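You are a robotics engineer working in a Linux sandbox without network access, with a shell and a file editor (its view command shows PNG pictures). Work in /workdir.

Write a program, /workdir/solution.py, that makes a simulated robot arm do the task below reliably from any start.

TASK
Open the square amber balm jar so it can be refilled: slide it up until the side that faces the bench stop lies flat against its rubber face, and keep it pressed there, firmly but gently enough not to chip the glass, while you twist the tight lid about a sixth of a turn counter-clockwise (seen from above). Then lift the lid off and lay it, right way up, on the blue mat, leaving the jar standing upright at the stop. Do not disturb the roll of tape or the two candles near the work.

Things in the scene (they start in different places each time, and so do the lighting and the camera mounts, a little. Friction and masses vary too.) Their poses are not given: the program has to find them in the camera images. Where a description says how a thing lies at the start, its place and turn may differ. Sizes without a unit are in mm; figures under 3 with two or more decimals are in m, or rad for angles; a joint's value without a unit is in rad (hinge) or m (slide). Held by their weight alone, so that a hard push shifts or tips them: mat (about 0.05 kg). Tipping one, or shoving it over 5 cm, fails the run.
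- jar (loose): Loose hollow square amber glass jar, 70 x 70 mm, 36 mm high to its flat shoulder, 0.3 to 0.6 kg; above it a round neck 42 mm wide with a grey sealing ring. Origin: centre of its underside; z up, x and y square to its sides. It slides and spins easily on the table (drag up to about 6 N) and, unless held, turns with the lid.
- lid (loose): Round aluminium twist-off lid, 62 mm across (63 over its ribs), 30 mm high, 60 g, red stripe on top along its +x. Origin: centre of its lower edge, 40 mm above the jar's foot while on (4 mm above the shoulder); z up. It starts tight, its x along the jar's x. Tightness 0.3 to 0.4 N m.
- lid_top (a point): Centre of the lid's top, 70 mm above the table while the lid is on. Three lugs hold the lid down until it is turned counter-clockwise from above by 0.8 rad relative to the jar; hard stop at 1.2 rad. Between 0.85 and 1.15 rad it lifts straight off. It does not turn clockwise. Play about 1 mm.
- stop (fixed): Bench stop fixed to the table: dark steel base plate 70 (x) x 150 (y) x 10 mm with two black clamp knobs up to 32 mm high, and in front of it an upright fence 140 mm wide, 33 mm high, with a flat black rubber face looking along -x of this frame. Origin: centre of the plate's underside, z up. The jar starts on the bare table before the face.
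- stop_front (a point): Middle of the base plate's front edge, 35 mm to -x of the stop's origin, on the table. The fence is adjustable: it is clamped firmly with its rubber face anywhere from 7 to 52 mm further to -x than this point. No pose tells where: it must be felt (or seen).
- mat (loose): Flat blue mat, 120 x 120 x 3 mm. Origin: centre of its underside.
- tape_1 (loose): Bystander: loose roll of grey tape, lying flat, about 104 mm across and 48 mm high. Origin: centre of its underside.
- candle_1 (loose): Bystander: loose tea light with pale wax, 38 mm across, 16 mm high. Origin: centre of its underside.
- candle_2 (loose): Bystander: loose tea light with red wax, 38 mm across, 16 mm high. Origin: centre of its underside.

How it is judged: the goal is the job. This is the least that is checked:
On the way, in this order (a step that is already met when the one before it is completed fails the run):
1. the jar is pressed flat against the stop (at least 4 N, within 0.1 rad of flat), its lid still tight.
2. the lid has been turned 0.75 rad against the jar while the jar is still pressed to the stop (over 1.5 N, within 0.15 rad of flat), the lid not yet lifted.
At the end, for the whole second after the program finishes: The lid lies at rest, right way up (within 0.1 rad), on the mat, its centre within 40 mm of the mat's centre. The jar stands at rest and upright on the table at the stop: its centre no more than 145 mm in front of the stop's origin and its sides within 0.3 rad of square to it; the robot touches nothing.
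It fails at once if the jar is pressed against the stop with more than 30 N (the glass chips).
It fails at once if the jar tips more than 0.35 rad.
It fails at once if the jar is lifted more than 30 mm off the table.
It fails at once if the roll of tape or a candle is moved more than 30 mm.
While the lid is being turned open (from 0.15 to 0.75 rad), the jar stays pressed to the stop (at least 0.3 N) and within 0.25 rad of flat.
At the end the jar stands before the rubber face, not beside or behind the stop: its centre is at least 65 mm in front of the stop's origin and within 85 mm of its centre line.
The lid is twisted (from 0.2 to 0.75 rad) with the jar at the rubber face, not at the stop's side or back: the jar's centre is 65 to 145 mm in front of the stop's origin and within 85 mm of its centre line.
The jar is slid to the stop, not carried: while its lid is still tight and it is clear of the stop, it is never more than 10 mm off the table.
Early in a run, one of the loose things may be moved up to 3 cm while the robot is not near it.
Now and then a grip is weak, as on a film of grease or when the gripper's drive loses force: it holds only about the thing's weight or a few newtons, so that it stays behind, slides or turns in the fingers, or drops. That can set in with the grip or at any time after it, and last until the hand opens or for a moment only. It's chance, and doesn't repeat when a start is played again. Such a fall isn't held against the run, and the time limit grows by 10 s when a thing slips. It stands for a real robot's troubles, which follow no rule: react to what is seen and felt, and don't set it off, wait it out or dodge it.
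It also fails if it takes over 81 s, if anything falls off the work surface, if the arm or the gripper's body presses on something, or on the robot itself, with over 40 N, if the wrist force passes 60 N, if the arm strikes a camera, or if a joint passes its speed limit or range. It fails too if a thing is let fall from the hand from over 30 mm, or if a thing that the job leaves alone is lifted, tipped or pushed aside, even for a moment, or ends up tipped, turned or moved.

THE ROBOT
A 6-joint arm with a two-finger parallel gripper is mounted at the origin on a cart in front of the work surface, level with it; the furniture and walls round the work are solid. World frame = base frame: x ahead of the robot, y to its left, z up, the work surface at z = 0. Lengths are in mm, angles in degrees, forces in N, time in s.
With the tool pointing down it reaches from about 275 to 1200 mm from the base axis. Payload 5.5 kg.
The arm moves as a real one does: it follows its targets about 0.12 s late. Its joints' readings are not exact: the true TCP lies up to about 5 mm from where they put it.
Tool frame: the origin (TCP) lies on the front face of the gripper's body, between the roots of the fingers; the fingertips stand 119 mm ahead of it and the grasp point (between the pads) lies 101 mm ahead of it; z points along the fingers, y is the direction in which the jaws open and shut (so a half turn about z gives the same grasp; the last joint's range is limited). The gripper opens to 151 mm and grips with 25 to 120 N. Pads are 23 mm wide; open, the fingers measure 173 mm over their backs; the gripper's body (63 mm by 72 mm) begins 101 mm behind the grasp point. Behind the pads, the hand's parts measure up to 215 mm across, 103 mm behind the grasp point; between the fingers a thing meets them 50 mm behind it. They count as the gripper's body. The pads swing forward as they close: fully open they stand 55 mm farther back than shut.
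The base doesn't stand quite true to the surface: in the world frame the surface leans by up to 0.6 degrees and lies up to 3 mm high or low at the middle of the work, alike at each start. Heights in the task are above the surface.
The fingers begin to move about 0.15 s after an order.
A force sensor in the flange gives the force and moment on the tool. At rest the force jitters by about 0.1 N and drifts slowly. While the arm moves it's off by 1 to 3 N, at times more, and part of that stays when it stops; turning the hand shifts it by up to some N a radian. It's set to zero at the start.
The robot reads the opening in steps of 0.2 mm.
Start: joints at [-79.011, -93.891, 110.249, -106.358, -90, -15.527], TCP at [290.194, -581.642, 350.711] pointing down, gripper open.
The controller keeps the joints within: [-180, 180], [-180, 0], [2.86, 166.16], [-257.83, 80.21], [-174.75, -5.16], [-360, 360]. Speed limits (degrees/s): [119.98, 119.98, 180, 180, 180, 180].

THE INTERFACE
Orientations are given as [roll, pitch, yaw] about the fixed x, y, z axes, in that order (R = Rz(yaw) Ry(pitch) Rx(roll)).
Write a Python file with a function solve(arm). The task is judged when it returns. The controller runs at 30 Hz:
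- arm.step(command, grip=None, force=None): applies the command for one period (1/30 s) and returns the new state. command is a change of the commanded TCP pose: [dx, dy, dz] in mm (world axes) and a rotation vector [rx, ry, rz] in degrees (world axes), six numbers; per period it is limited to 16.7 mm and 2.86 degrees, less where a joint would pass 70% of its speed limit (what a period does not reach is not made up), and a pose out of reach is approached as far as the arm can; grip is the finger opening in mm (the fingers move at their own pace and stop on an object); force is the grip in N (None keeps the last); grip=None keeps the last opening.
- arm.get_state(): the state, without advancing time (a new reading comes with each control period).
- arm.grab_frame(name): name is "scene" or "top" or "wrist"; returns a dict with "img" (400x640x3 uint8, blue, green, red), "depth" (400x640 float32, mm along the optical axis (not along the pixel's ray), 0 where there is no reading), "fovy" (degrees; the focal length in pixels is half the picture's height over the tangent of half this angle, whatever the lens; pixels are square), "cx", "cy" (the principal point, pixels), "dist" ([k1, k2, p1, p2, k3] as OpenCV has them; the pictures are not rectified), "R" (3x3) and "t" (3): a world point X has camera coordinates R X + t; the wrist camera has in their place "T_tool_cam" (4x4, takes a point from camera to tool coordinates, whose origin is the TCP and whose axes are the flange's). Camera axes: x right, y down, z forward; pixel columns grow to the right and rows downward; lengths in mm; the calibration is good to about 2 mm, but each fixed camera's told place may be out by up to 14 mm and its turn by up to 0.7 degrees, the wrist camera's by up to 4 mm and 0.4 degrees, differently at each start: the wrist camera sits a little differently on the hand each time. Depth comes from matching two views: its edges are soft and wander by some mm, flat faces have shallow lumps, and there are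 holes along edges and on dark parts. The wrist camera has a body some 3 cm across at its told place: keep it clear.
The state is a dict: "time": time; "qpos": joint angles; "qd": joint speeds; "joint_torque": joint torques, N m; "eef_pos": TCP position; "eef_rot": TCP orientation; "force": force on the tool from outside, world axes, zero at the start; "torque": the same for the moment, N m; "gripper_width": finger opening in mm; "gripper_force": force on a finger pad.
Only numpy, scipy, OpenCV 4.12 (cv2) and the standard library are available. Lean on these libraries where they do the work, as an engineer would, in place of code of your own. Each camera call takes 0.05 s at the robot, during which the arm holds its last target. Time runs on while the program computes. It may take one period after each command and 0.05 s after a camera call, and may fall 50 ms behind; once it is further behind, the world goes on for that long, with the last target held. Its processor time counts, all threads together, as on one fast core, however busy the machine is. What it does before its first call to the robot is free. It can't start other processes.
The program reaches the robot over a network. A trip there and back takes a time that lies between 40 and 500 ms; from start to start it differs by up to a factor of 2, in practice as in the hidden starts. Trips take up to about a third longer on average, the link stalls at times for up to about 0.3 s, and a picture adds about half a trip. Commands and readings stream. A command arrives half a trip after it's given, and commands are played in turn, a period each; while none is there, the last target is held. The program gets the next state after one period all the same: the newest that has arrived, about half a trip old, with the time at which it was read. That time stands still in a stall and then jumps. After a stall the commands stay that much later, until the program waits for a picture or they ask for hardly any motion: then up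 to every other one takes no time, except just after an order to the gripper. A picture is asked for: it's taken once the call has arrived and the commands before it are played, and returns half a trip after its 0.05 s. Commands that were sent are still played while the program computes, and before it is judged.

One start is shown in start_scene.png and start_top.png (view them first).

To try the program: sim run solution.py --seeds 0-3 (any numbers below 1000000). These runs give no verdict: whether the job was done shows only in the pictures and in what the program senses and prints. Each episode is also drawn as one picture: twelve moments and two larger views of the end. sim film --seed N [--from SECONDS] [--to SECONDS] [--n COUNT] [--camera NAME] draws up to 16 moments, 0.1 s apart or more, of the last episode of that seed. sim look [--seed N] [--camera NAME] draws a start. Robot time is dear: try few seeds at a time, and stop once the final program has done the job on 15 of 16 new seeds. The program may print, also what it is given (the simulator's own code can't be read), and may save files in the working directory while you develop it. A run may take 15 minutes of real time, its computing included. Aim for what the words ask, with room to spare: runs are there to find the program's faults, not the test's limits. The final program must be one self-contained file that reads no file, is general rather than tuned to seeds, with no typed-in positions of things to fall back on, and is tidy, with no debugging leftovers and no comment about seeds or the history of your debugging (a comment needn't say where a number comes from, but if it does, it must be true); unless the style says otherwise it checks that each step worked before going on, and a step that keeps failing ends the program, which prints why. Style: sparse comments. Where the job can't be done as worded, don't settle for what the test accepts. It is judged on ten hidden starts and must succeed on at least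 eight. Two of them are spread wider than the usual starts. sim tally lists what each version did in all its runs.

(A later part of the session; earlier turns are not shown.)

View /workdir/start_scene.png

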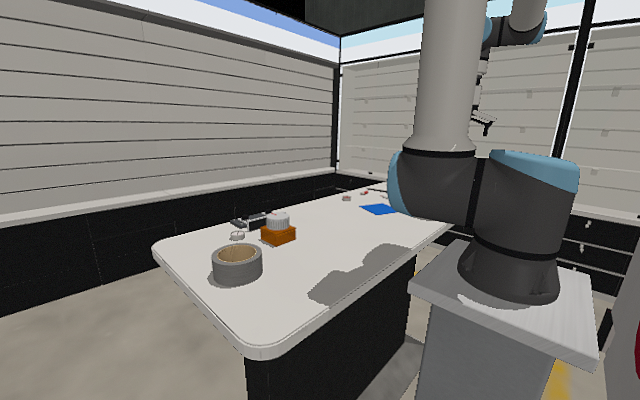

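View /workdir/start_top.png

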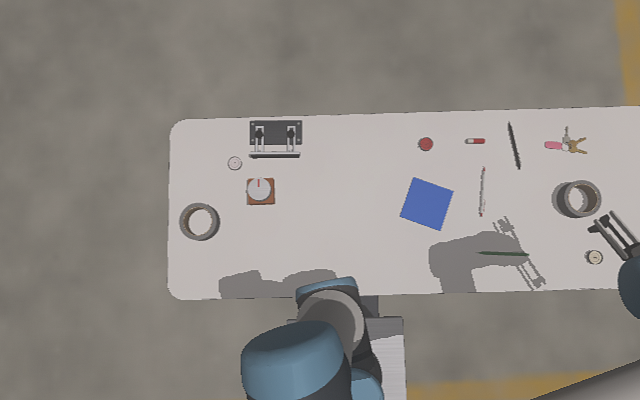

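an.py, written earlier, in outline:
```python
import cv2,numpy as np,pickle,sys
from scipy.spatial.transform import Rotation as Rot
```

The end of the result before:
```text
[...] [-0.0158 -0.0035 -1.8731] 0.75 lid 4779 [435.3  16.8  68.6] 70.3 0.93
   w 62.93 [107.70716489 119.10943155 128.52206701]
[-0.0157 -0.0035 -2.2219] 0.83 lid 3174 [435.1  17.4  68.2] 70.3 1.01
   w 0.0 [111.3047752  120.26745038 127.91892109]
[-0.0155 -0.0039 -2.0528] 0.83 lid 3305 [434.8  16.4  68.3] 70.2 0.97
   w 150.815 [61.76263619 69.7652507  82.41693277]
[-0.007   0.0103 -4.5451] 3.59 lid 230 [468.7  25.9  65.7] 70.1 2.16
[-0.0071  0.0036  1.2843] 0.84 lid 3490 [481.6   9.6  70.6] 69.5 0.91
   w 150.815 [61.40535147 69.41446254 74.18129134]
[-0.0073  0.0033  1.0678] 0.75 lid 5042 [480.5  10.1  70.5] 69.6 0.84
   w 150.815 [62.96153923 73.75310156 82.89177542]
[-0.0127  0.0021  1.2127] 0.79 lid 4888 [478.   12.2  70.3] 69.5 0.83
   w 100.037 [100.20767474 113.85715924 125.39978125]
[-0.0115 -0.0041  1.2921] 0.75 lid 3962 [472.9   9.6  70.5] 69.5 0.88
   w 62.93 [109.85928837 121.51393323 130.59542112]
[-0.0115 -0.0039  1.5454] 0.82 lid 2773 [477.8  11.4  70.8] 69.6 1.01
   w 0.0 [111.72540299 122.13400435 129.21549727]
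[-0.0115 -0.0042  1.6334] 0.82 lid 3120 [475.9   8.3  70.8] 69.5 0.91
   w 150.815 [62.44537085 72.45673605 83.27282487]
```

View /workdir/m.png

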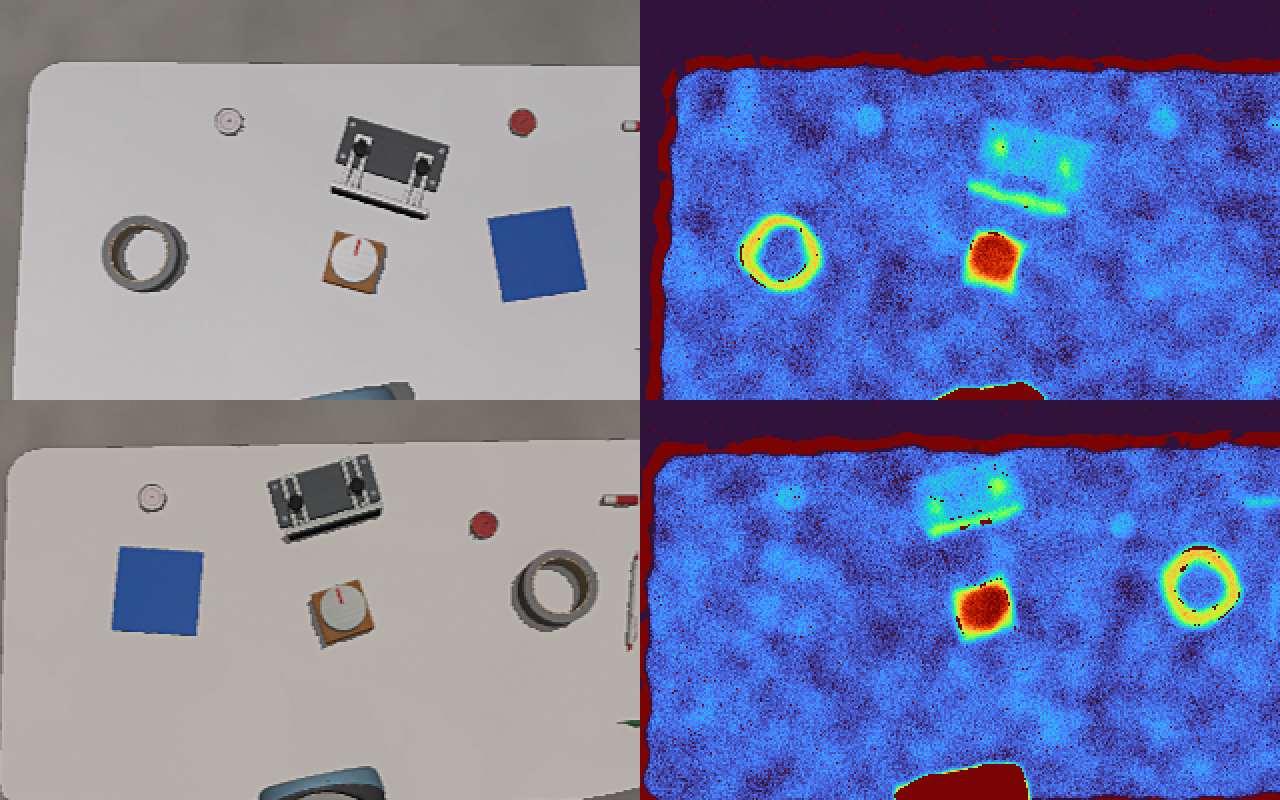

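```bash
cd /workdir; cat > an2.py <<'E'
from an import *
ims=[]
for fn in ('p1_438','p1_465'):
    fr=pickle.load(open(f'data/{fn}.pkl','rb'))
    row=[]
    for f in (fr[2],fr[6]):
        im=f['img'][0:280,60:380] if f is fr[2] else f['img'][60:340,200:520]
        row.append(cv2.resize(np.clip(im*1.5,0,255).astype('uint8'),None,fx=2,fy=2,interpolation=cv2.INTER_CUBIC))
    ims.append(np.hstack(row))
    f=fr[2]; hsv=cv2.cvtColor(f['img'],cv2.COLOR_BGR2HSV)
    if fn=='p1_438':
        print(hsv[130,170:230]); print(hsv[120:190:2,280])
cv2.imwrite('m.png',np.vstack(ims))
E
python3 an2.py | tr '\n' ' '
```

View /workdir/m.png

```text
[[150   2 139]  [150   4 139]  [  0   4 140]  [150   2 138]  [165   4 140]  [  0   2 139]  [150   2 139]  [150   4 140]  [165   4 139]  [150   2 140]  [  0   4 140]  [120   2 139]  [ 30   2 139]  [170   5 140]  [  0   2 134]  [ 15   5  97]  [ 60   7  73]  [165   7  69]  [ 30   4  70]  [ 30   4  70]  [150   4  70]  [ 90   4  69]  [  0   4  70]  [  0   4  70]  [  0   4  64]  [  0   0  47]  [102  98  13]  [ 96  98  13]  [150  43  12]  [ 55 118  13]  [120  64   8]  [ 23 255   4]  [  8  57  18]  [150  36  14]  [171 105  17]  [ 90  32   8]  [  0 255   1]  [ 30  32  16]  [120  11  24]  [  0   0  53]  [ 15   7  74]  [  0   0  72]  [120   3  73]  [  0   0  72]  [150   7  74]  [  0   0  74]  [135   7  74]  [ 90   3  73]  [ 75   7  72]  [165   7  76]  [165   7  74]  [150   3  74]  [  0   0  72]  [  0   7  75]  [  0   0  72]  [  0   3  74]  [120   3  74]  [  0   7  74]  [ 60   3  75]  [120   3  74]] [[ 12  80  54]  [ 14 157  65]  [ 13 177  62]  [ 13 158  63]  [ 13 146  98]  [ 13 147 106]  [ 13 133 111]  [ 14 138 113]  [ 13 140 111]  [ 14 137 112]  [ 13 138 113]  [ 14 138 111]  [ 13 131 109]  [ 11  62  66]  [110  15  52]  [120   5  55]  [170  11  72]  [150   4  72]  [ 15  14  72]  [120   7  76]  [  0   4  72]  [150   7  70]  [  0   0  75]  [  0   2 144]  [  0   2 148]  [ 15   3 148]  [  0   0 147]  [150   2 149]  [  0   3 150]  [165   3 151]  [165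   3 150]  [  0  34 134]  [  0 186 125]  [  0 173 127]  [  0  28 145]]
```

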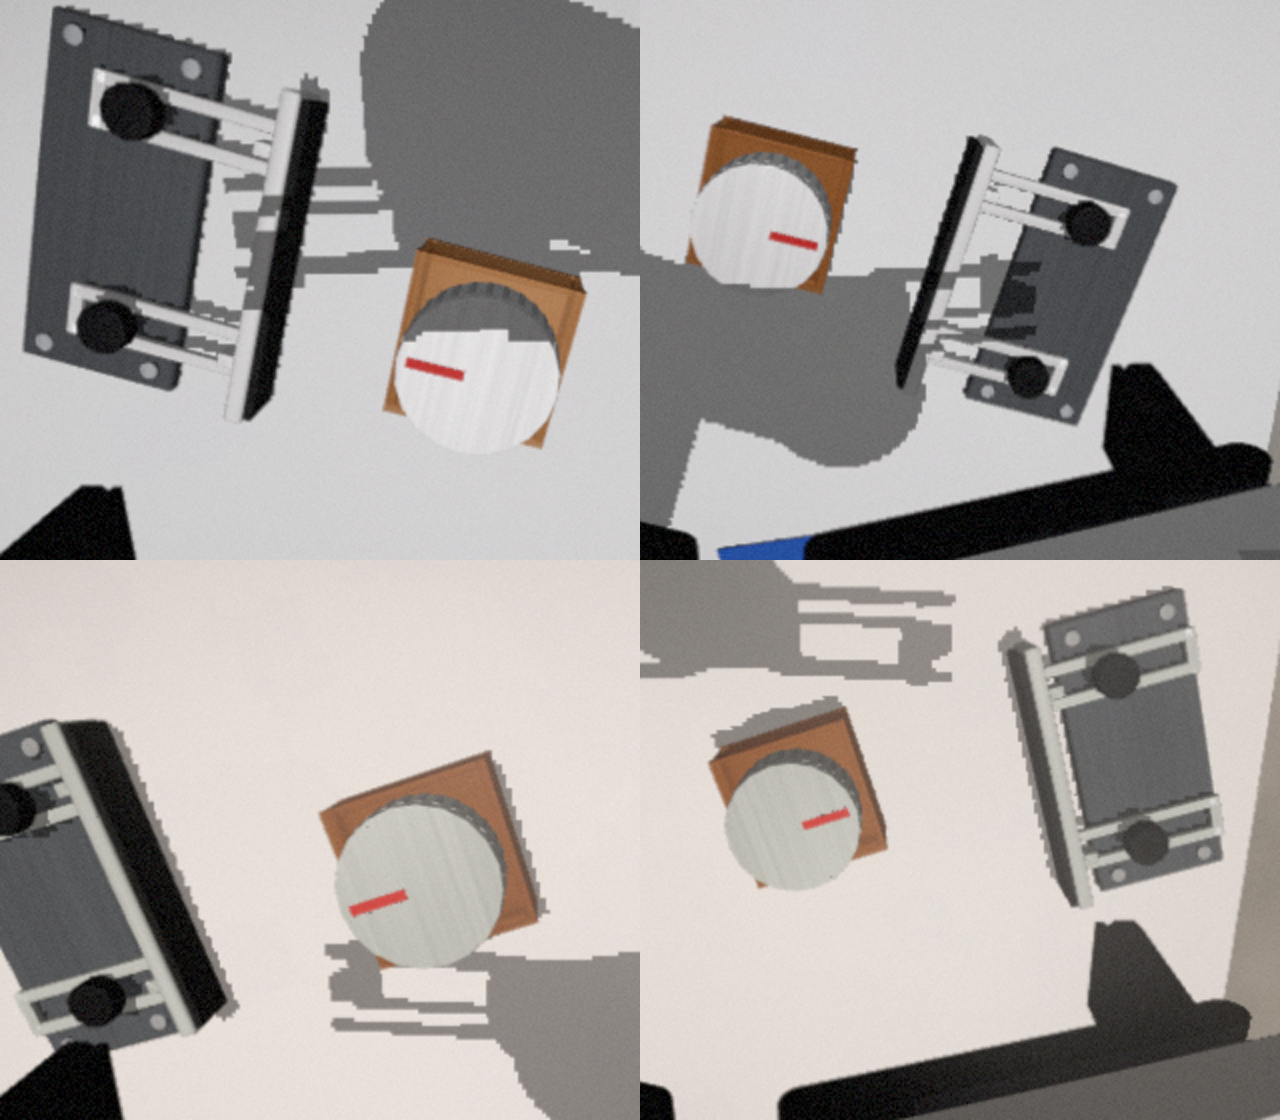

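```bash
cd /workdir; cat > vis.py <<'E'
"""Slide the balm jar to the bench stop, twist its lid off there and lay the lid on the mat.

Lengths are in mm, angles in degrees, forces in N. The hand always points straight down.
"""
from collections import namedtuple

import cv2
import numpy as np
from scipy.optimize import least_squares
from scipy.spatial.transform import Rotation

cv2.setNumThreads(1)

JAR_HALF = 35.0
SHOULDER = 36.0
LID_RADIUS = 31.0
LID_HEIGHT = 30.0
LID_SEAT = 40.0
FENCE_HEIGHT = 33.0
FENCE_LENGTH = 140.0
RUBBER = 3.0
MAT_SIDE = 120.0
MAT_THICK = 3.0

Lid = namedtuple("Lid", "xy top yaw")
Face = namedtuple("Face", "xy yaw")


class Failure(Exception):
    pass


def unit(angle):
    return np.array([np.cos(np.radians(angle)), np.sin(np.radians(angle))])


def heading(v):
    return np.degrees(np.arctan2(v[1], v[0]))


def turn(angle):
    return np.column_stack([unit(angle), unit(angle + 90)])


def wrap(angle, period=360.0):
    return (angle + period / 2) % period - period / 2


def blobs(mask, least):
    count, labels, stats, _ = cv2.connectedComponentsWithStats(mask.astype(np.uint8))
    order = 1 + np.argsort(-stats[1:count, cv2.CC_STAT_AREA])
    return [labels == i for i in order if stats[i, cv2.CC_STAT_AREA] >= least]


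def outline(mask):
    contours, _ = cv2.findContours(mask.astype(np.uint8), cv2.RETR_EXTERNAL, cv2.CHAIN_APPROX_NONE)
    pixels = np.vstack(contours)[:, 0]
    return pixels[:, 1], pixels[:, 0]


def morph(mask, operation, size):
    return cv2.morphologyEx(mask.astype(np.uint8), operation, np.ones((size, size), np.uint8)) > 0


def fit_line(points):
    vx, vy, x, y = cv2.fitLine(points.astype(np.float32), cv2.DIST_HUBER, 0, 0.01, 0.001).ravel()
    return np.array([x, y], float), np.array([vx, vy], float)


class View:
    """One picture, with each pixel's place in the world and its height above the table."""

    _rays = {}

    def __init__(self, frame, rot, origin):
        self.rot, self.origin, self.dist = rot, origin, np.asarray(frame["dist"], float)
        rows, cols = frame["depth"].shape
        focal = rows / 2 / np.tan(np.radians(frame["fovy"] / 2))
        self.K = np.array([[focal, 0, frame["cx"]], [0, focal, frame["cy"]], [0, 0, 1]])
        key = self.K.tobytes()
        if key not in self._rays:
            grid = np.dstack(np.meshgrid(np.arange(cols), np.arange(rows))).astype(np.float32)
            flat = cv2.undistortPoints(grid.reshape(-1, 1, 2), self.K, self.dist)
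            self._rays[key] = np.dstack([flat.reshape(rows, cols, 2), np.ones((rows, cols), np.float32)])
        self.rays = cv2.transform(self._rays[key], rot)
        depth = cv2.medianBlur(frame["depth"], 3)
        self.points = self.rays * depth[..., None] + origin.astype(np.float32)
        self.xy = self.points[..., :2]
        self.plane = self._fit_table(self.points[::4, ::4][depth[::4, ::4] > 0])
        self.height = np.where(depth > 0, self.points[..., 2] - self.table(self.xy), np.nan)

        image = frame["img"].astype(np.float32)
        white = np.median(image[::4, ::4][np.abs(self.height[::4, ::4]) < 3], axis=0)
        self.grey = cv2.cvtColor(image, cv2.COLOR_BGR2GRAY)
        b, g, r = cv2.split(cv2.GaussianBlur(image, (3, 3), 0) / white + 0.04)
        self.red = (r > 1.45 * g) & (g - b < 0.15 * (r - b))
        self.amber = (r > 1.4 * b) & (r - b > 0.08) & (g - b > 0.15 * (r - b))
        self.blue = (b > 1.4 * r) & (b > 1.15 * g) & (b - r > 0.1)

    @staticmethod
    def _fit_table(points):
        points = points[np.abs(points[:, 2]) < 30].astype(float)
        if len(points) < 500:
            raise Failure("the table is not in view")
        design = np.column_stack([points[:, :2], np.ones(len(points))])
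        plane = np.array([0, 0, np.median(points[:, 2])])
        for _ in range(5):
            error = np.abs(points[:, 2] - design @ plane)
            keep = error < 3 * np.median(error)
            plane = np.linalg.lstsq(design[keep], points[keep, 2], rcond=None)[0]
        return plane

    def table(self, xy):
        return xy[..., 0] * self.plane[0] + xy[..., 1] * self.plane[1] + self.plane[2]

    def on_level(self, pixels, z):
        rays = self.rays[pixels].astype(float)
        return self.origin[:2] + rays[:, :2] * ((z - self.origin[2]) / rays[:, 2:])

    def sample_grey(self, xy, z):
        world = np.dstack([xy, np.full(xy.shape[:2], z)]).reshape(-1, 3)
        uv, _ = cv2.projectPoints((world - self.origin) @ self.rot, np.zeros(3), np.zeros(3), self.K, self.dist)
        return cv2.remap(self.grey, uv.reshape(xy.shape).astype(np.float32), None, cv2.INTER_LINEAR)

    def within(self, xy, radius):
        return (self.xy[..., 0] - xy[0]) ** 2 + (self.xy[..., 1] - xy[1]) ** 2 < radius ** 2

    def rough_jar(self):
        """The lid-high patch with the most amber round it."""
        best, most = None, 20
        for patch in blobs((self.height > 56) & (self.height < 90), 60):
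            xy = self.xy[patch].mean(axis=0).astype(float)
            amber = np.count_nonzero(self.amber & self.within(xy, 55))
            if amber > most and np.ptp(self.xy[patch], axis=0).max() < 3 * LID_RADIUS:
                best, most = xy, amber
        return best

    def mat(self):
        """Centre of the mat, if all of its extent shows."""
        for patch in blobs(morph(self.blue & ~(np.abs(self.height) > 20), cv2.MORPH_OPEN, 3), 300):
            z = self.table(np.median(self.xy[patch], axis=0)) + MAT_THICK
            xy, size, _ = cv2.minAreaRect(self.on_level(outline(patch), z).astype(np.float32))
            if np.abs(np.array(size) - MAT_SIDE).max() < 15:
                return np.array(xy)
        return None

    def lid(self):
        """The lid lying right way up: a flat disc with the red stripe on it."""
        for stripe in blobs(self.red & (self.height > 22) & (self.height < 110), 25):
            top = float(np.median(self.height[stripe]))
            spot = self.xy[stripe].mean(axis=0)
            z = self.table(spot) + top
            marks = self.on_level(stripe, z)
            middle, along = fit_line(marks)
            if not 12 < np.ptp(marks @ along) < 32 or np.std(marks @ [-along[1], along[0]]) > 2.5:
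                continue
            level = morph((np.abs(self.height - top) < 5) & self.within(spot, 60), cv2.MORPH_CLOSE, 3)
            disc = next((d for d in blobs(level, 500) if (d & stripe).any()), None)
            if disc is None:
                continue
            rim = self.on_level(outline(disc), z)
            along *= np.sign(along @ (middle - rim.mean(axis=0)))
            fit = least_squares(lambda c: np.linalg.norm(rim - c, axis=1) - LID_RADIUS,
                                middle - 18 * along, loss="cauchy", f_scale=1.5)
            if np.mean(np.abs(fit.fun) < 3) > 0.4:
                along *= np.sign(along @ (middle - fit.x))
                return Lid(fit.x, float(np.median(self.height[disc])), heading(along))
        return None

    def jar(self, near):
        """Centre and turn (modulo 90) of the square shoulder, fitted to the amber outline."""
        z = self.table(near) + SHOULDER
        amber = morph(self.amber & self.within(near, 65) & ~(self.height > 58), cv2.MORPH_OPEN, 3)
        if np.count_nonzero(amber) < 200:
            return None
        edge = self.on_level(outline(amber), z)
        edge = edge[np.linalg.norm(edge - near, axis=1) > LID_RADIUS]
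        foot = self.origin[:2] + (edge - self.origin[:2]) * (1 + SHOULDER / (self.origin[2] - z))
        sweep = np.linspace(0, 1, 12)[:, None, None]
        sight = edge * (1 - sweep) + foot * sweep

        # A line of sight along the outline just grazes the jar somewhere between shoulder and foot.
        def miss(pose):
            return np.abs((sight - pose[:2]) @ turn(pose[2])).max(axis=2).min(axis=0) - JAR_HALF

        start = min(([*near, a] for a in range(0, 90, 3)),
                    key=lambda pose: np.minimum(np.abs(miss(np.array(pose))), 4).sum())
        fit = least_squares(miss, start, loss="cauchy", f_scale=0.7, max_nfev=30)
        if np.count_nonzero(np.abs(fit.fun) < 1.5) < 60:
            return None
        return fit.x[:2], fit.x[2]

    def fence(self, jar_xy):
        """Middle of the fence's top and the direction into it from the jar's side."""
        band = (self.height > 21) & (self.height < 42) & self.within(jar_xy, 330) & ~self.within(jar_xy, 52)
        found = []
        for patch in blobs(morph(band, cv2.MORPH_CLOSE, 3), 60):
            points = self.xy[patch & band].astype(float)
            middle, along = fit_line(points)
            normal = np.array([-along[1], along[0]])
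            normal *= np.sign(normal @ (middle - jar_xy))
            close = np.abs((points - middle) @ normal) < 12
            if close.mean() < 0.7:
                continue
            low, high = np.percentile((points[close] - middle) @ along, [0.5, 99.5])
            if abs(high - low - FENCE_LENGTH) < 22:
                found.append(Face(middle + along * (low + high) / 2, heading(normal)))
        return min(found, key=lambda f: np.linalg.norm(f.xy - jar_xy), default=None)

    def face(self, fence):
        """The rubber face, from the line on the fence's top where dark rubber meets light metal."""
        across, along = np.arange(-12, 9, 0.25), np.arange(-60, 61, 2.0)
        grid = fence.xy + np.dstack(np.meshgrid(across, along)) @ turn(fence.yaw).T
        grey = self.sample_grey(grid, self.table(fence.xy) + FENCE_HEIGHT)
        rise = np.gradient(cv2.GaussianBlur(np.log(grey + 30), (0, 0), 2, sigmaY=0.5), axis=1)
        edge = grid[np.arange(len(along)), rise.argmax(axis=1)]
        middle, direction = fit_line(edge)
        yaw = fence.yaw + wrap(heading(direction) + 90 - fence.yaw, 180)
        normal = unit(yaw)
        if np.mean(np.abs((edge - middle) @ normal) < 1) < 0.7 or abs(yaw - fence.yaw) > 6:
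            return None
        return Face(fence.xy + normal * ((middle - fence.xy) @ normal - RUBBER), yaw)
E
cat > t1.py <<'E'
from vis import *
import pickle,time,sys
np.set_printoptions(precision=1,suppress=True)
def mk(f):
    if 'R' in f: return View(f,f['R'].T,-f['R'].T@f['t'])
    R=Rotation.from_euler('xyz',f['s']['eef_rot'],degrees=True).as_matrix();T=f['T_tool_cam']
    return View(f,R@T[:3,:3],R@T[:3,3]+f['s']['eef_pos'])
if __name__=='__main__':
  for fn in ('p1_438','p1_465'):
    for f in pickle.load(open(f'data/{fn}.pkl','rb')):
        t=time.process_time();v=mk(f);t1=time.process_time()-t
        if 'R' in f:
            j=v.rough_jar(); print('top',j,v.mat(),v.fence(j)); continue
        l=v.lid(); jj=v.jar(l.xy); fe=v.fence(l.xy); fa=fe and v.face(fe)
        print(l.xy,'%.1f %.1f'%(l.top,l.yaw),jj[0],'%.1f'%wrap(jj[1],90),fe and (fe.xy,round(float(fe.yaw),1)),fa and (fa.xy,round(float(fa.yaw),1)),'%.2f %.2f'%(t1,time.process_time()-t))
E
python3 t1.py
```

```text
top [445.   21.5] [ 454.3 -237.5] Face(xy=array([529.4, -13.5]), yaw=np.float64(-14.710776375118904))
[434.5  21.2] 70.4 -14.5 [434.2  22.6] -14.2 (array([523.4, -12. ]), -16.5) (array([517.6, -10.3]), -16.3) 0.03 0.06
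[433.5  21.4] 70.4 -14.7 [434.   22.8] -14.2 (array([522. , -11.8]), -16.1) (array([517.3, -10.4]), -16.3) 0.01 0.05
[431.8  17.8] nan -14.3 [429.5  18.3] -14.5 (array([519.5, -17.2]), -16.2) (array([513.7, -15.6]), -16.2) 0.01 0.04
[435.3  15.8] nan -14.1 [434.2  13.7] -14.5 None None 0.01 0.04
[435.  15.] 70.4 -13.9 [434.1  13.1] -14.4 (array([522.2, -19.6]), -15.7) (array([517.4, -18.2]), -16.2) 0.01 0.04
[434.3  15.6] nan -14.7 [433.5  13.1] -14.6 (array([521.5, -22. ]), -16.3) (array([516.6, -20.6]), -16.3) 0.01 0.04
top [469.4  26.6] [505.6 289.2] Face(xy=array([597.9,  38. ]), yaw=np.float64(14.804001971290782))
[480.4  10.9] 69.5 17.5 [481.4  14.5] 17.5 (array([608. ,  20.8]), 15.4) (array([603.8,  19.6]), 15.8) 0.01 0.04
[480.   11.2] 69.7 17.9 [482.4  14.6] 17.9 (array([607. ,  21.2]), 15.7) (array([603. ,  20.1]), 15.7) 0.01 0.04
[477.3  11.8] 69.6 17.3 [471.5  12.4] 17.0 None None 0.01 0.06
[476.2   8.1] nan 19.1 [473.9   5. ] 17.4 (array([602.7,  15.6]), 15.9) (array([598.5,  14.5]), 15.8) 0.01 0.05
[475.6   8. ] 69.7 18.0 [475.2   3.1] 13.8 (array([602.9,  16.1]), 15.9) (array([598.3,  14.8]), 15.9) 0.01 0.05
[475.    7.2] 69.6 17.9 [473.1   3.8] 17.5 (array([603.2,  15.6]), 15.7) (array([598.8,  14.3]), 15.8) 0.01 0.04
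```

```bash
cd /workdir; cat > t2.py <<'E'
from t1 import *
ims=[]
for fn in ('p1_438','p1_465'):
    row=[]
    for f in pickle.load(open(f'data/{fn}.pkl','rb'))[2:6]:
        v=mk(f); l=v.lid(); ys,xs=np.nonzero(v.within(l.xy,10)); y,x=int(np.median(ys))-10,int(np.median(xs))
        im=f['img'].copy(); a=im.copy(); a[v.amber]=(0,255,0); a[v.red]=(255,0,255); a[outline(np.abs(v.height-l.top)<5) if l.top==l.top else outline(np.abs(v.height-70)<5)]=(255,255,0)
        row.append(np.vstack([cv2.resize(i[y-75:y+75,x-75:x+75],None,fx=2,fy=2,interpolation=0) for i in (im,a)]))
    ims.append(np.hstack(row))
cv2.imwrite('m.png',np.vstack(ims))
E
python3 t2.py
```

View /workdir/m.png

```text
Traceback (most recent call last):
  File "/workdir/t2.py", line 9, in <module>
    ims.append(np.hstack(row))
               ~~~~~~~~~^^^^^
ValueError: all the input array dimensions except for the concatenation axis must match exactly, but along dimension 0, the array at index 0 has size 472 and the array at index 1 has size 532
```

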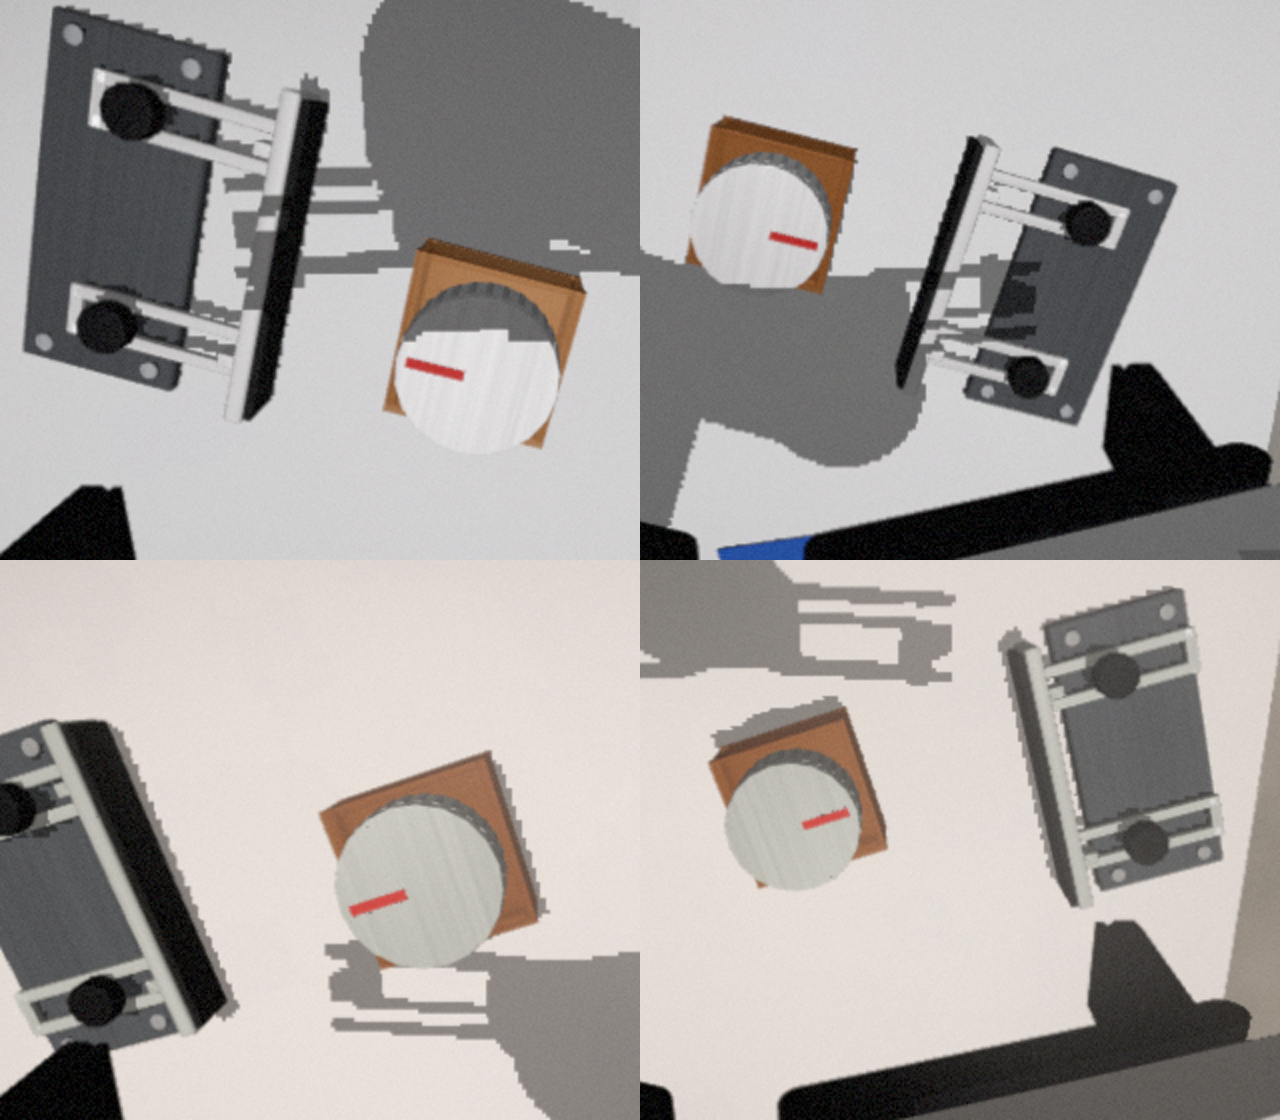

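```bash
cd /workdir; python3 - <<'E'
s=open('vis.py').read()
s=s.replace("""        amber = morph(self.amber & self.within(near, 65) & ~(self.height > 58), cv2.MORPH_OPEN, 3)
        if np.count_nonzero(amber) < 200:
            return None
        edge = self.on_level(outline(amber), z)
        edge = edge[np.linalg.norm(edge - near, axis=1) > LID_RADIUS]
""","""        amber = morph(self.amber, cv2.MORPH_OPEN, 3)
        if not amber.any():
            return None
        edge = self.on_level(outline(amber), z)
        reach = np.linalg.norm(edge - near, axis=1)
        edge = edge[(reach > LID_RADIUS) & (reach < 65)]
        if len(edge) < 60:
            return None
""").replace("np.median(self.height[disc])","np.nanmedian(self.height[disc])")
open('vis.py','w').write(s)
s=open('t2.py').read()
s=s.replace("v.within(l.xy,10)","v.red&v.within(l.xy,35)").replace("-10,int",",int").replace("75","90").replace("fx=2,fy=2","fx=1.7,fy=1.7")
open('t2.py','w').write(s)
E
python3 t1.py; python3 t2.py
```

View /workdir/m.png

```text
top [445.   21.5] [ 454.3 -237.5] Face(xy=array([529.4, -13.5]), yaw=np.float64(-14.710776375118904))
[434.5  21.2] 70.4 -14.5 [434.2  22.6] -14.2 (array([523.4, -12. ]), -16.5) (array([517.6, -10.3]), -16.3) 0.03 0.06
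[433.5  21.4] 70.4 -14.7 [434.   22.8] -14.2 (array([522. , -11.8]), -16.1) (array([517.3, -10.4]), -16.3) 0.01 0.04
[431.8  17.8] 70.4 -14.3 [429.5  18.3] -14.5 (array([519.5, -17.2]), -16.2) (array([513.7, -15.6]), -16.2) 0.01 0.04
[435.3  15.8] 70.4 -14.1 [434.2  13.7] -14.6 None None 0.01 0.04
[435.  15.] 70.4 -13.9 [434.   13.1] -14.4 (array([522.2, -19.6]), -15.7) (array([517.4, -18.2]), -16.2) 0.01 0.05
[434.3  15.6] 70.3 -14.7 [433.5  13.1] -14.6 (array([521.5, -22. ]), -16.3) (array([516.6, -20.6]), -16.3) 0.01 0.05
top [469.4  26.6] [505.6 289.2] Face(xy=array([597.9,  38. ]), yaw=np.float64(14.804001971290782))
[480.4  10.9] 69.5 17.5 [481.4  14.5] 17.5 (array([608. ,  20.8]), 15.4) (array([603.8,  19.6]), 15.8) 0.01 0.05
[480.   11.2] 69.7 17.9 [482.4  14.6] 17.9 (array([607. ,  21.2]), 15.7) (array([603. ,  20.1]), 15.7) 0.01 0.05
[477.3  11.8] 69.6 17.3 [471.5  12.3] 17.2 None None 0.01 0.06
[476.2   8.1] 69.6 19.1 [474.   5.] 17.4 (array([602.7,  15.6]), 15.9) (array([598.5,  14.5]), 15.8) 0.01 0.05
[475.6   8. ] 69.7 18.0 [475.2   3.2] 13.8 (array([602.9,  16.1]), 15.9) (array([598.3,  14.8]), 15.9) 0.01 0.05
[475.    7.2] 69.6 17.9 [473.1   3.8] 17.5 (array([603.2,  15.6]), 15.7) (array([598.8,  14.3]), 15.8) 0.01 0.04
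```

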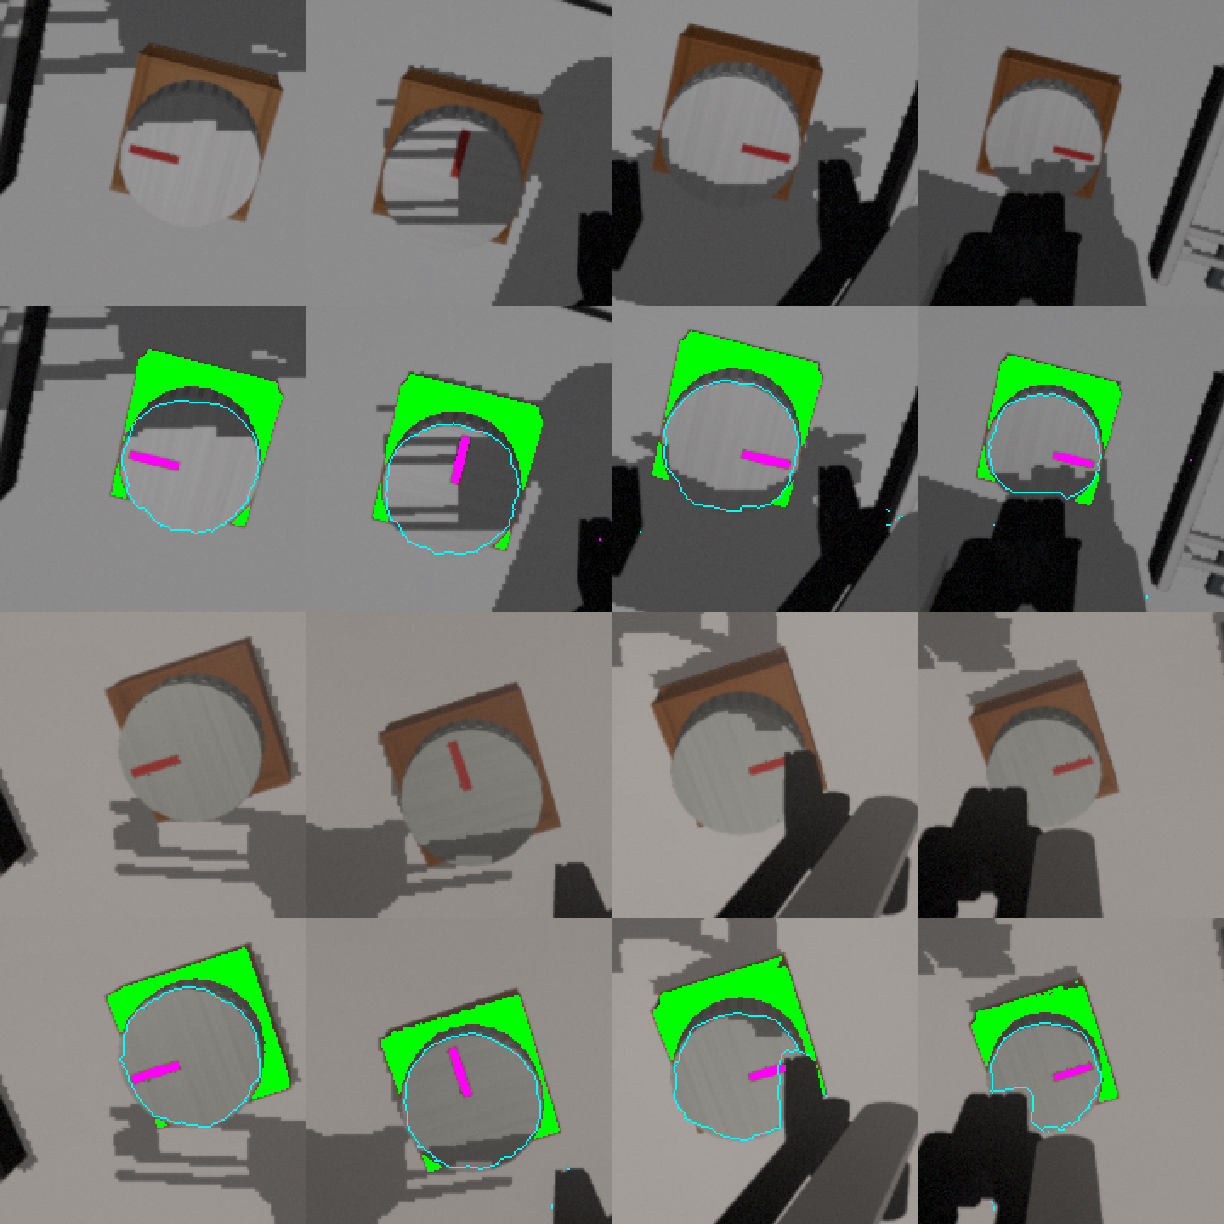

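```bash
cd /workdir; python3 - <<'E'
s=open('vis.py').read()
a=s.index("    def jar(self, near)"); b=s.index("    def fence(self")
s=s[:a]+'''    def jar_yaw(self, centre):
        """The jar's turn modulo 90: the one at which its amber outline lines up best."""
        amber = morph(self.amber, cv2.MORPH_OPEN, 3)
        if not amber.any():
            return None
        edge = self.on_level(outline(amber), self.table(centre) + SHOULDER) - centre
        edge = edge[(np.linalg.norm(edge, axis=1) > LID_RADIUS) & (np.linalg.norm(edge, axis=1) < 65)]
        if len(edge) < 60:
            return None

        def sharpness(angle):
            counts = np.bincount(((edge @ unit(angle) + 70) * 4).astype(int), minlength=560)
            return np.sum(gaussian_filter1d(counts.astype(float), 2) ** 2)

        def squareness(angle):
            return sharpness(angle) + sharpness(angle + 90)

        coarse = max(np.arange(0, 90, 2.0), key=squareness)
        return max(coarse + np.arange(-2, 2.1, 0.2), key=squareness)

'''+s[b:]
s=s.replace("from scipy.optimize","from scipy.ndimage import gaussian_filter1d\nfrom scipy.optimize")
s=s.replace("(r > 1.4 * b) & (r - b > 0.08)","(r > 1.3 * b) & (r - b > 0.07)")
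open('vis.py','w').write(s)
s=open('t1.py').read().replace("v.jar(l.xy)","v.jar_yaw(l.xy)").replace("jj[0],","").replace("jj[1]","jj")
open('t1.py','w').write(s)
E
python3 t1.py
cat > hand.py <<'E'


class Hand:
    """The arm as a hand with a commanded place and yaw, its camera and its force sense."""

    def __init__(self, arm):
        self.arm = arm
        self.state = arm.get_state()
        self.pos = np.array(self.state["eef_pos"], float)
        self.yaw = float(self.state["eef_rot"][2])
        self.camera_shift = np.zeros(2)
        self.bias_turning = np.zeros(2)
        self.bias_fixed = np.zeros(3)

    def step(self, shift=(0, 0, 0), spin=0.0, grip=None, force=None):
        self.state = self.arm.step([*shift, 0, 0, spin], grip, force)
        self.pos = self.pos + shift
        self.yaw += spin

    def wait(self, seconds):
        for _ in range(round(seconds * RATE)):
            self.step()

    def settle(self):
        """Wait until the readings show the arm at rest where it was sent."""
        self.wait(0.2)
        for _ in range(2 * RATE):
            if (np.linalg.norm(self.state["eef_pos"] - self.pos) < 1
                    and abs(wrap(self.state["eef_rot"][2] - self.yaw)) < 0.3
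                    and np.abs(self.state["qd"]).max() < 0.4):
                return
            self.step()

    def path(self, xy=None, z=None, yaw=None, speed=350.0, spin=75.0):
        """The steps of a smooth straight move."""
        goal = np.array([*(self.pos[:2] if xy is None else xy), self.pos[2] if z is None else z])
        shift, angle = goal - self.pos, 0.0 if yaw is None else yaw - self.yaw
        cruise = RATE * max(np.linalg.norm(shift) / speed, abs(angle) / spin)
        ramp = np.hanning(int(np.clip(cruise, 4, 16)) + 2)[1:-1]
        shares = np.convolve(np.ones(int(cruise) + 1), ramp)
        return [(shift * share, angle * share) for share in shares / shares.sum()]

    def move(self, *args, **kwargs):
        for shift, spin in self.path(*args, **kwargs):
            self.step(shift, spin)

    def force(self):
        turning = turn(self.state["eef_rot"][2]) @ self.bias_turning
        return self.state["force"] - self.bias_fixed - [*turning, 0]

    def mean_force(self, steps=5):
        readings = []
        for _ in range(steps):
            self.step()
            readings.append(self.force())
        return np.mean(readings, axis=0)

    def tare(self):
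        self.bias_fixed = self.bias_fixed + self.mean_force()

    def look(self):
        self.settle()
        frame = self.arm.grab_frame("wrist")
        self.step()
        tool = Rotation.from_euler("xyz", self.state["eef_rot"], degrees=True).as_matrix()
        mount = np.asarray(frame["T_tool_cam"])
        origin = self.state["eef_pos"] + tool @ mount[:3, 3] - [*(turn(self.yaw) @ self.camera_shift), 0]
        return View(frame, tool @ mount[:3, :3], origin)

    def look_from_top(self):
        frame = self.arm.grab_frame("top")
        rot = np.asarray(frame["R"]).T
        return View(frame, rot, -rot @ frame["t"])


def split_turning(yaws, values):
    """Fit values = fixed + turn(yaw) @ turning; also gives the largest misfit."""
    design = np.vstack([np.hstack([np.eye(2), turn(yaw)]) for yaw in yaws])
    solution = np.linalg.lstsq(design, np.ravel(values), rcond=None)[0]
    return solution[:2], solution[2:], np.abs(design @ solution - np.ravel(values)).max()
E
cat > exp.py <<'E'
RATE=30
def solve(arm):
    h=Hand(arm)
    v=h.look_from_top(); j=v.rough_jar(); fe=v.fence(j)
    h.step(grip=105)
    yaws=[];L=[];F=[]
    for dy in (60,-30,-120):
        h.move(j,225,fe.yaw+dy); v=h.look(); l=v.lid(); yaws.append(h.yaw); L.append(l.xy); F.append(h.mean_force()[:2])
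        f=v.fence(l.xy); print(l,v.jar_yaw(l.xy),f and v.face(f))
    c,h.camera_shift,e=split_turning(yaws,L); print(c,h.camera_shift,e)
    _,h.bias_turning,e=split_turning(yaws,F); print(h.bias_turning,e)
    h.move(c,260,fe.yaw-90); v=h.look(); l=v.lid(); face=v.face(v.fence(l.xy)); print(l,face)
    dy=face.yaw-l.yaw; n=unit(face.yaw)
    z=v.table(l.xy)+45+115
    h.step(grip=85)
    h.move(c,210,face.yaw-120-dy); h.move(z=z,speed=100); print(h.look().lid()); h.tare()
    mark('grip',h,n); h.step(grip=40,force=60); h.wait(1.5)
    v=h.look(); print(v.lid())
    mark('slide',h,n); h.move(face.xy-n*(35+6),yaw=face.yaw-120,speed=40,spin=20)
    v=h.look(); print(v.lid())
    mark('approach',h,n)
    for i in range(300):
        h.step((*(n*1.5/30),0))
        if -h.force()[:2]@n>14: break
    mark('hold',h,n);h.wait(1)
    for k in range(3):
        v=h.look(); l=v.lid(); print(l,l and v.jar_yaw(l.xy))
        mark('twist',h,n);h.move(yaw=h.yaw+19.5,spin=12)
    v=h.look(); l=v.lid(); print(l,l and v.jar_yaw(l.xy))
    mark('relax',h,n)
    for i in range(300):
        h.step((*(-n*1.5/30),0))
        if -h.force()[:2]@n<4: break
    mark('lift',h,n)
    h.move(z=h.pos[2]+40,speed=20)
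    v=h.look(); l=v.lid(); print(l)
E
cat > dbg.py <<'E'

import pickle as _pk
_LOG=dict(steps=[],frames=[],marks=[])
def mark(name,h=None,n=None): _LOG['marks'].append((len(_LOG['steps']),name,n))
class _Arm:
    def __init__(s,a): s.a=a; s.c=np.zeros(6)
    def get_state(s): return s.a.get_state()
    def step(s,c,g=None,f=None):
        st=s.a.step(c,g,f); s.c=s.c+c; H=_LOG.get('hand'); _LOG['steps'].append((s.c,st,H.force() if H else None)); return st
    def grab_frame(s,n):
        f=s.a.grab_frame(n); g=dict(f); g['s']=s.a.get_state(); g['i']=len(_LOG['steps']); _LOG['frames'].append(g); return f
_hi=Hand.__init__
def _init(self,arm): _hi(self,arm); _LOG['hand']=self
Hand.__init__=_init
_solve=solve
def solve(arm):
    np.set_printoptions(precision=1,suppress=True,legacy='1.25')
    try: _solve(_Arm(arm))
    finally:
        _LOG.pop('hand',None)
        name='/workdir/data/r_%d.pkl'%(abs(_LOG['frames'][0]['t'][0]*1000)%100000)
        _pk.dump(_LOG,open(name,'wb')); print(name)
E
cat > show.py <<'E'
import pickle,sys,numpy as np
L=pickle.load(open(sys.argv[1],'rb')); k=int(sys.argv[2]); t0,t1=(float(sys.argv[3]),float(sys.argv[4])) if len(sys.argv)>3 else (0,999)
M={i:nm for i,nm,n in L['marks']}; n=[m[2] for m in L['marks'] if m[2] is not None][-1]; t=np.array([-n[1],n[0]])
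p0=np.array([290.194,-581.642,350.711])
for i,(c,s,F) in enumerate(L['steps']):
    if i<L['marks'][0][0]-5 or not t0<=s['time']<=t1: continue
    if i in M: print('--',M[i])
    if i%k==0:
        p=p0+c[:3]; e=s['eef_pos']
        print('%.2f cmd n%.2f t%.2f z%.2f y%.1f| n%.2f t%.2f z%.2f y%.1f| F %.1f %.1f %.1f Mz %.3f w %.1f g %.0f'%(s['time'],p[:2]@n,p[:2]@t,p[2],c[5]-63.48,e[:2]@n,e[:2]@t,e[2],s['eef_rot'][2],-F[:2]@n,F[:2]@t,F[2],s['torque'][2],s['gripper_width'],s['gripper_force']))
E
cat vis.py hand.py exp.py dbg.py > run.py; sim run run.py --seeds 1
```

```text
top [445.   21.5] [ 454.3 -237.5] Face(xy=array([529.4, -13.5]), yaw=np.float64(-14.710776375118904))
[434.5  21.2] 70.4 -14.5 -14.4 (array([523.4, -12. ]), -16.5) (array([517.6, -10.3]), -16.3) 0.03 0.06
[433.5  21.4] 70.4 -14.7 -14.6 (array([522. , -11.8]), -16.1) (array([517.3, -10.4]), -16.3) 0.01 0.03
[431.8  17.8] 70.4 -14.3 -14.4 (array([519.5, -17.2]), -16.2) (array([513.7, -15.6]), -16.2) 0.01 0.03
[435.3  15.8] 70.4 -14.1 -14.4 None None 0.01 0.03
[435.  15.] 70.4 -13.9 -14.2 (array([522.2, -19.6]), -15.7) (array([517.4, -18.2]), -16.2) 0.01 0.03
[434.3  15.6] 70.3 -14.7 -14.2 (array([521.5, -22. ]), -16.3) (array([516.6, -20.6]), -16.3) 0.01 0.03
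top [469.4  26.6] [505.6 289.2] Face(xy=array([597.9,  38. ]), yaw=np.float64(14.804001971290782))
[480.4  10.9] 69.5 17.5 17.8 (array([608. ,  20.8]), 15.4) (array([603.8,  19.6]), 15.8) 0.01 0.03
[480.   11.2] 69.7 17.9 18.0 (array([607. ,  21.2]), 15.7) (array([603. ,  20.1]), 15.7) 0.01 0.04
[477.3  11.8] 69.6 17.3 17.8 None None 0.01 0.04
[476.2   8.1] 69.6 19.1 17.8 (array([602.7,  15.6]), 15.9) (array([598.5,  14.5]), 15.8) 0.01 0.04
[475.6   8. ] 69.7 18.0 17.6 (array([602.9,  16.1]), 15.9) (array([598.3,  14.8]), 15.9) 0.01 0.04
[475.    7.2] 69.6 17.9 17.8 (array([603.2,  15.6]), 15.7) (array([598.8,  14.3]), 15.8) 0.01 0.03
seed 1: ran (42.15 s, 0.06 s of it while the program computed)
  peaks (forces smoothed over 0.04 s; joint_speed as a share of its limit): {'wrist_N': 27.48, 'joint_speed': 0.41}
  printed:
    Lid(xy=array([475.6,   9.4]), top=69.61866707011086, yaw=18.562349284708656) 17.6 Face(xy=array([598.1,  15.6]), yaw=15.922855209067677)
    Lid(xy=array([478.3,  11.8]), top=69.58780853579285, yaw=18.16154821077171) 17.6 None
    Lid(xy=array([480.4,  11.2]), top=69.65357271123376, yaw=17.503277374856257) 18.0 None
    [478.3  10.1] [-1.2  1.9] 0.6233970428526163
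    [4.9 1. ] 0.11135197604655978
    Lid(xy=array([478.6,   9.5]), top=69.63126496531888, yaw=17.6889581631308) Face(xy=array([601. ,  18.3]), yaw=15.768669727818525)
    Lid(xy=array([478.6,   9. ]), top=69.65835285504684, yaw=17.532350019876286)
    Lid(xy=array([479.7,   8.5]), top=69.54140222420253, yaw=18.00780393125416)
    Lid(xy=array([562.1,   6.1]), top=69.66085217810327, yaw=15.869672223581512)
    Lid(xy=array([569.2,   8.2]), top=69.52303778323044, yaw=15.922466559939327) 16.0
    Lid(xy=array([569.3,   8.8]), top=69.47411325853777, yaw=35.659164028261536) 15.799999999999999
    Lid(xy=array([569.6,   9.1]), top=69.458004468378, yaw=54.89826886898375) 15.6
    Lid(xy=array([569.6,   9.1]), top=69.46965082988888, yaw=74.60318521479984) 15.6
    Lid(xy=array([569.2,   8.8]), top=109.5964619943126, yaw=69.40114340341094)
    /workdir/data/r_62417.pkl
seed 1 drawn, picture: /workdir/pics/film_4_1.png
1 run
```

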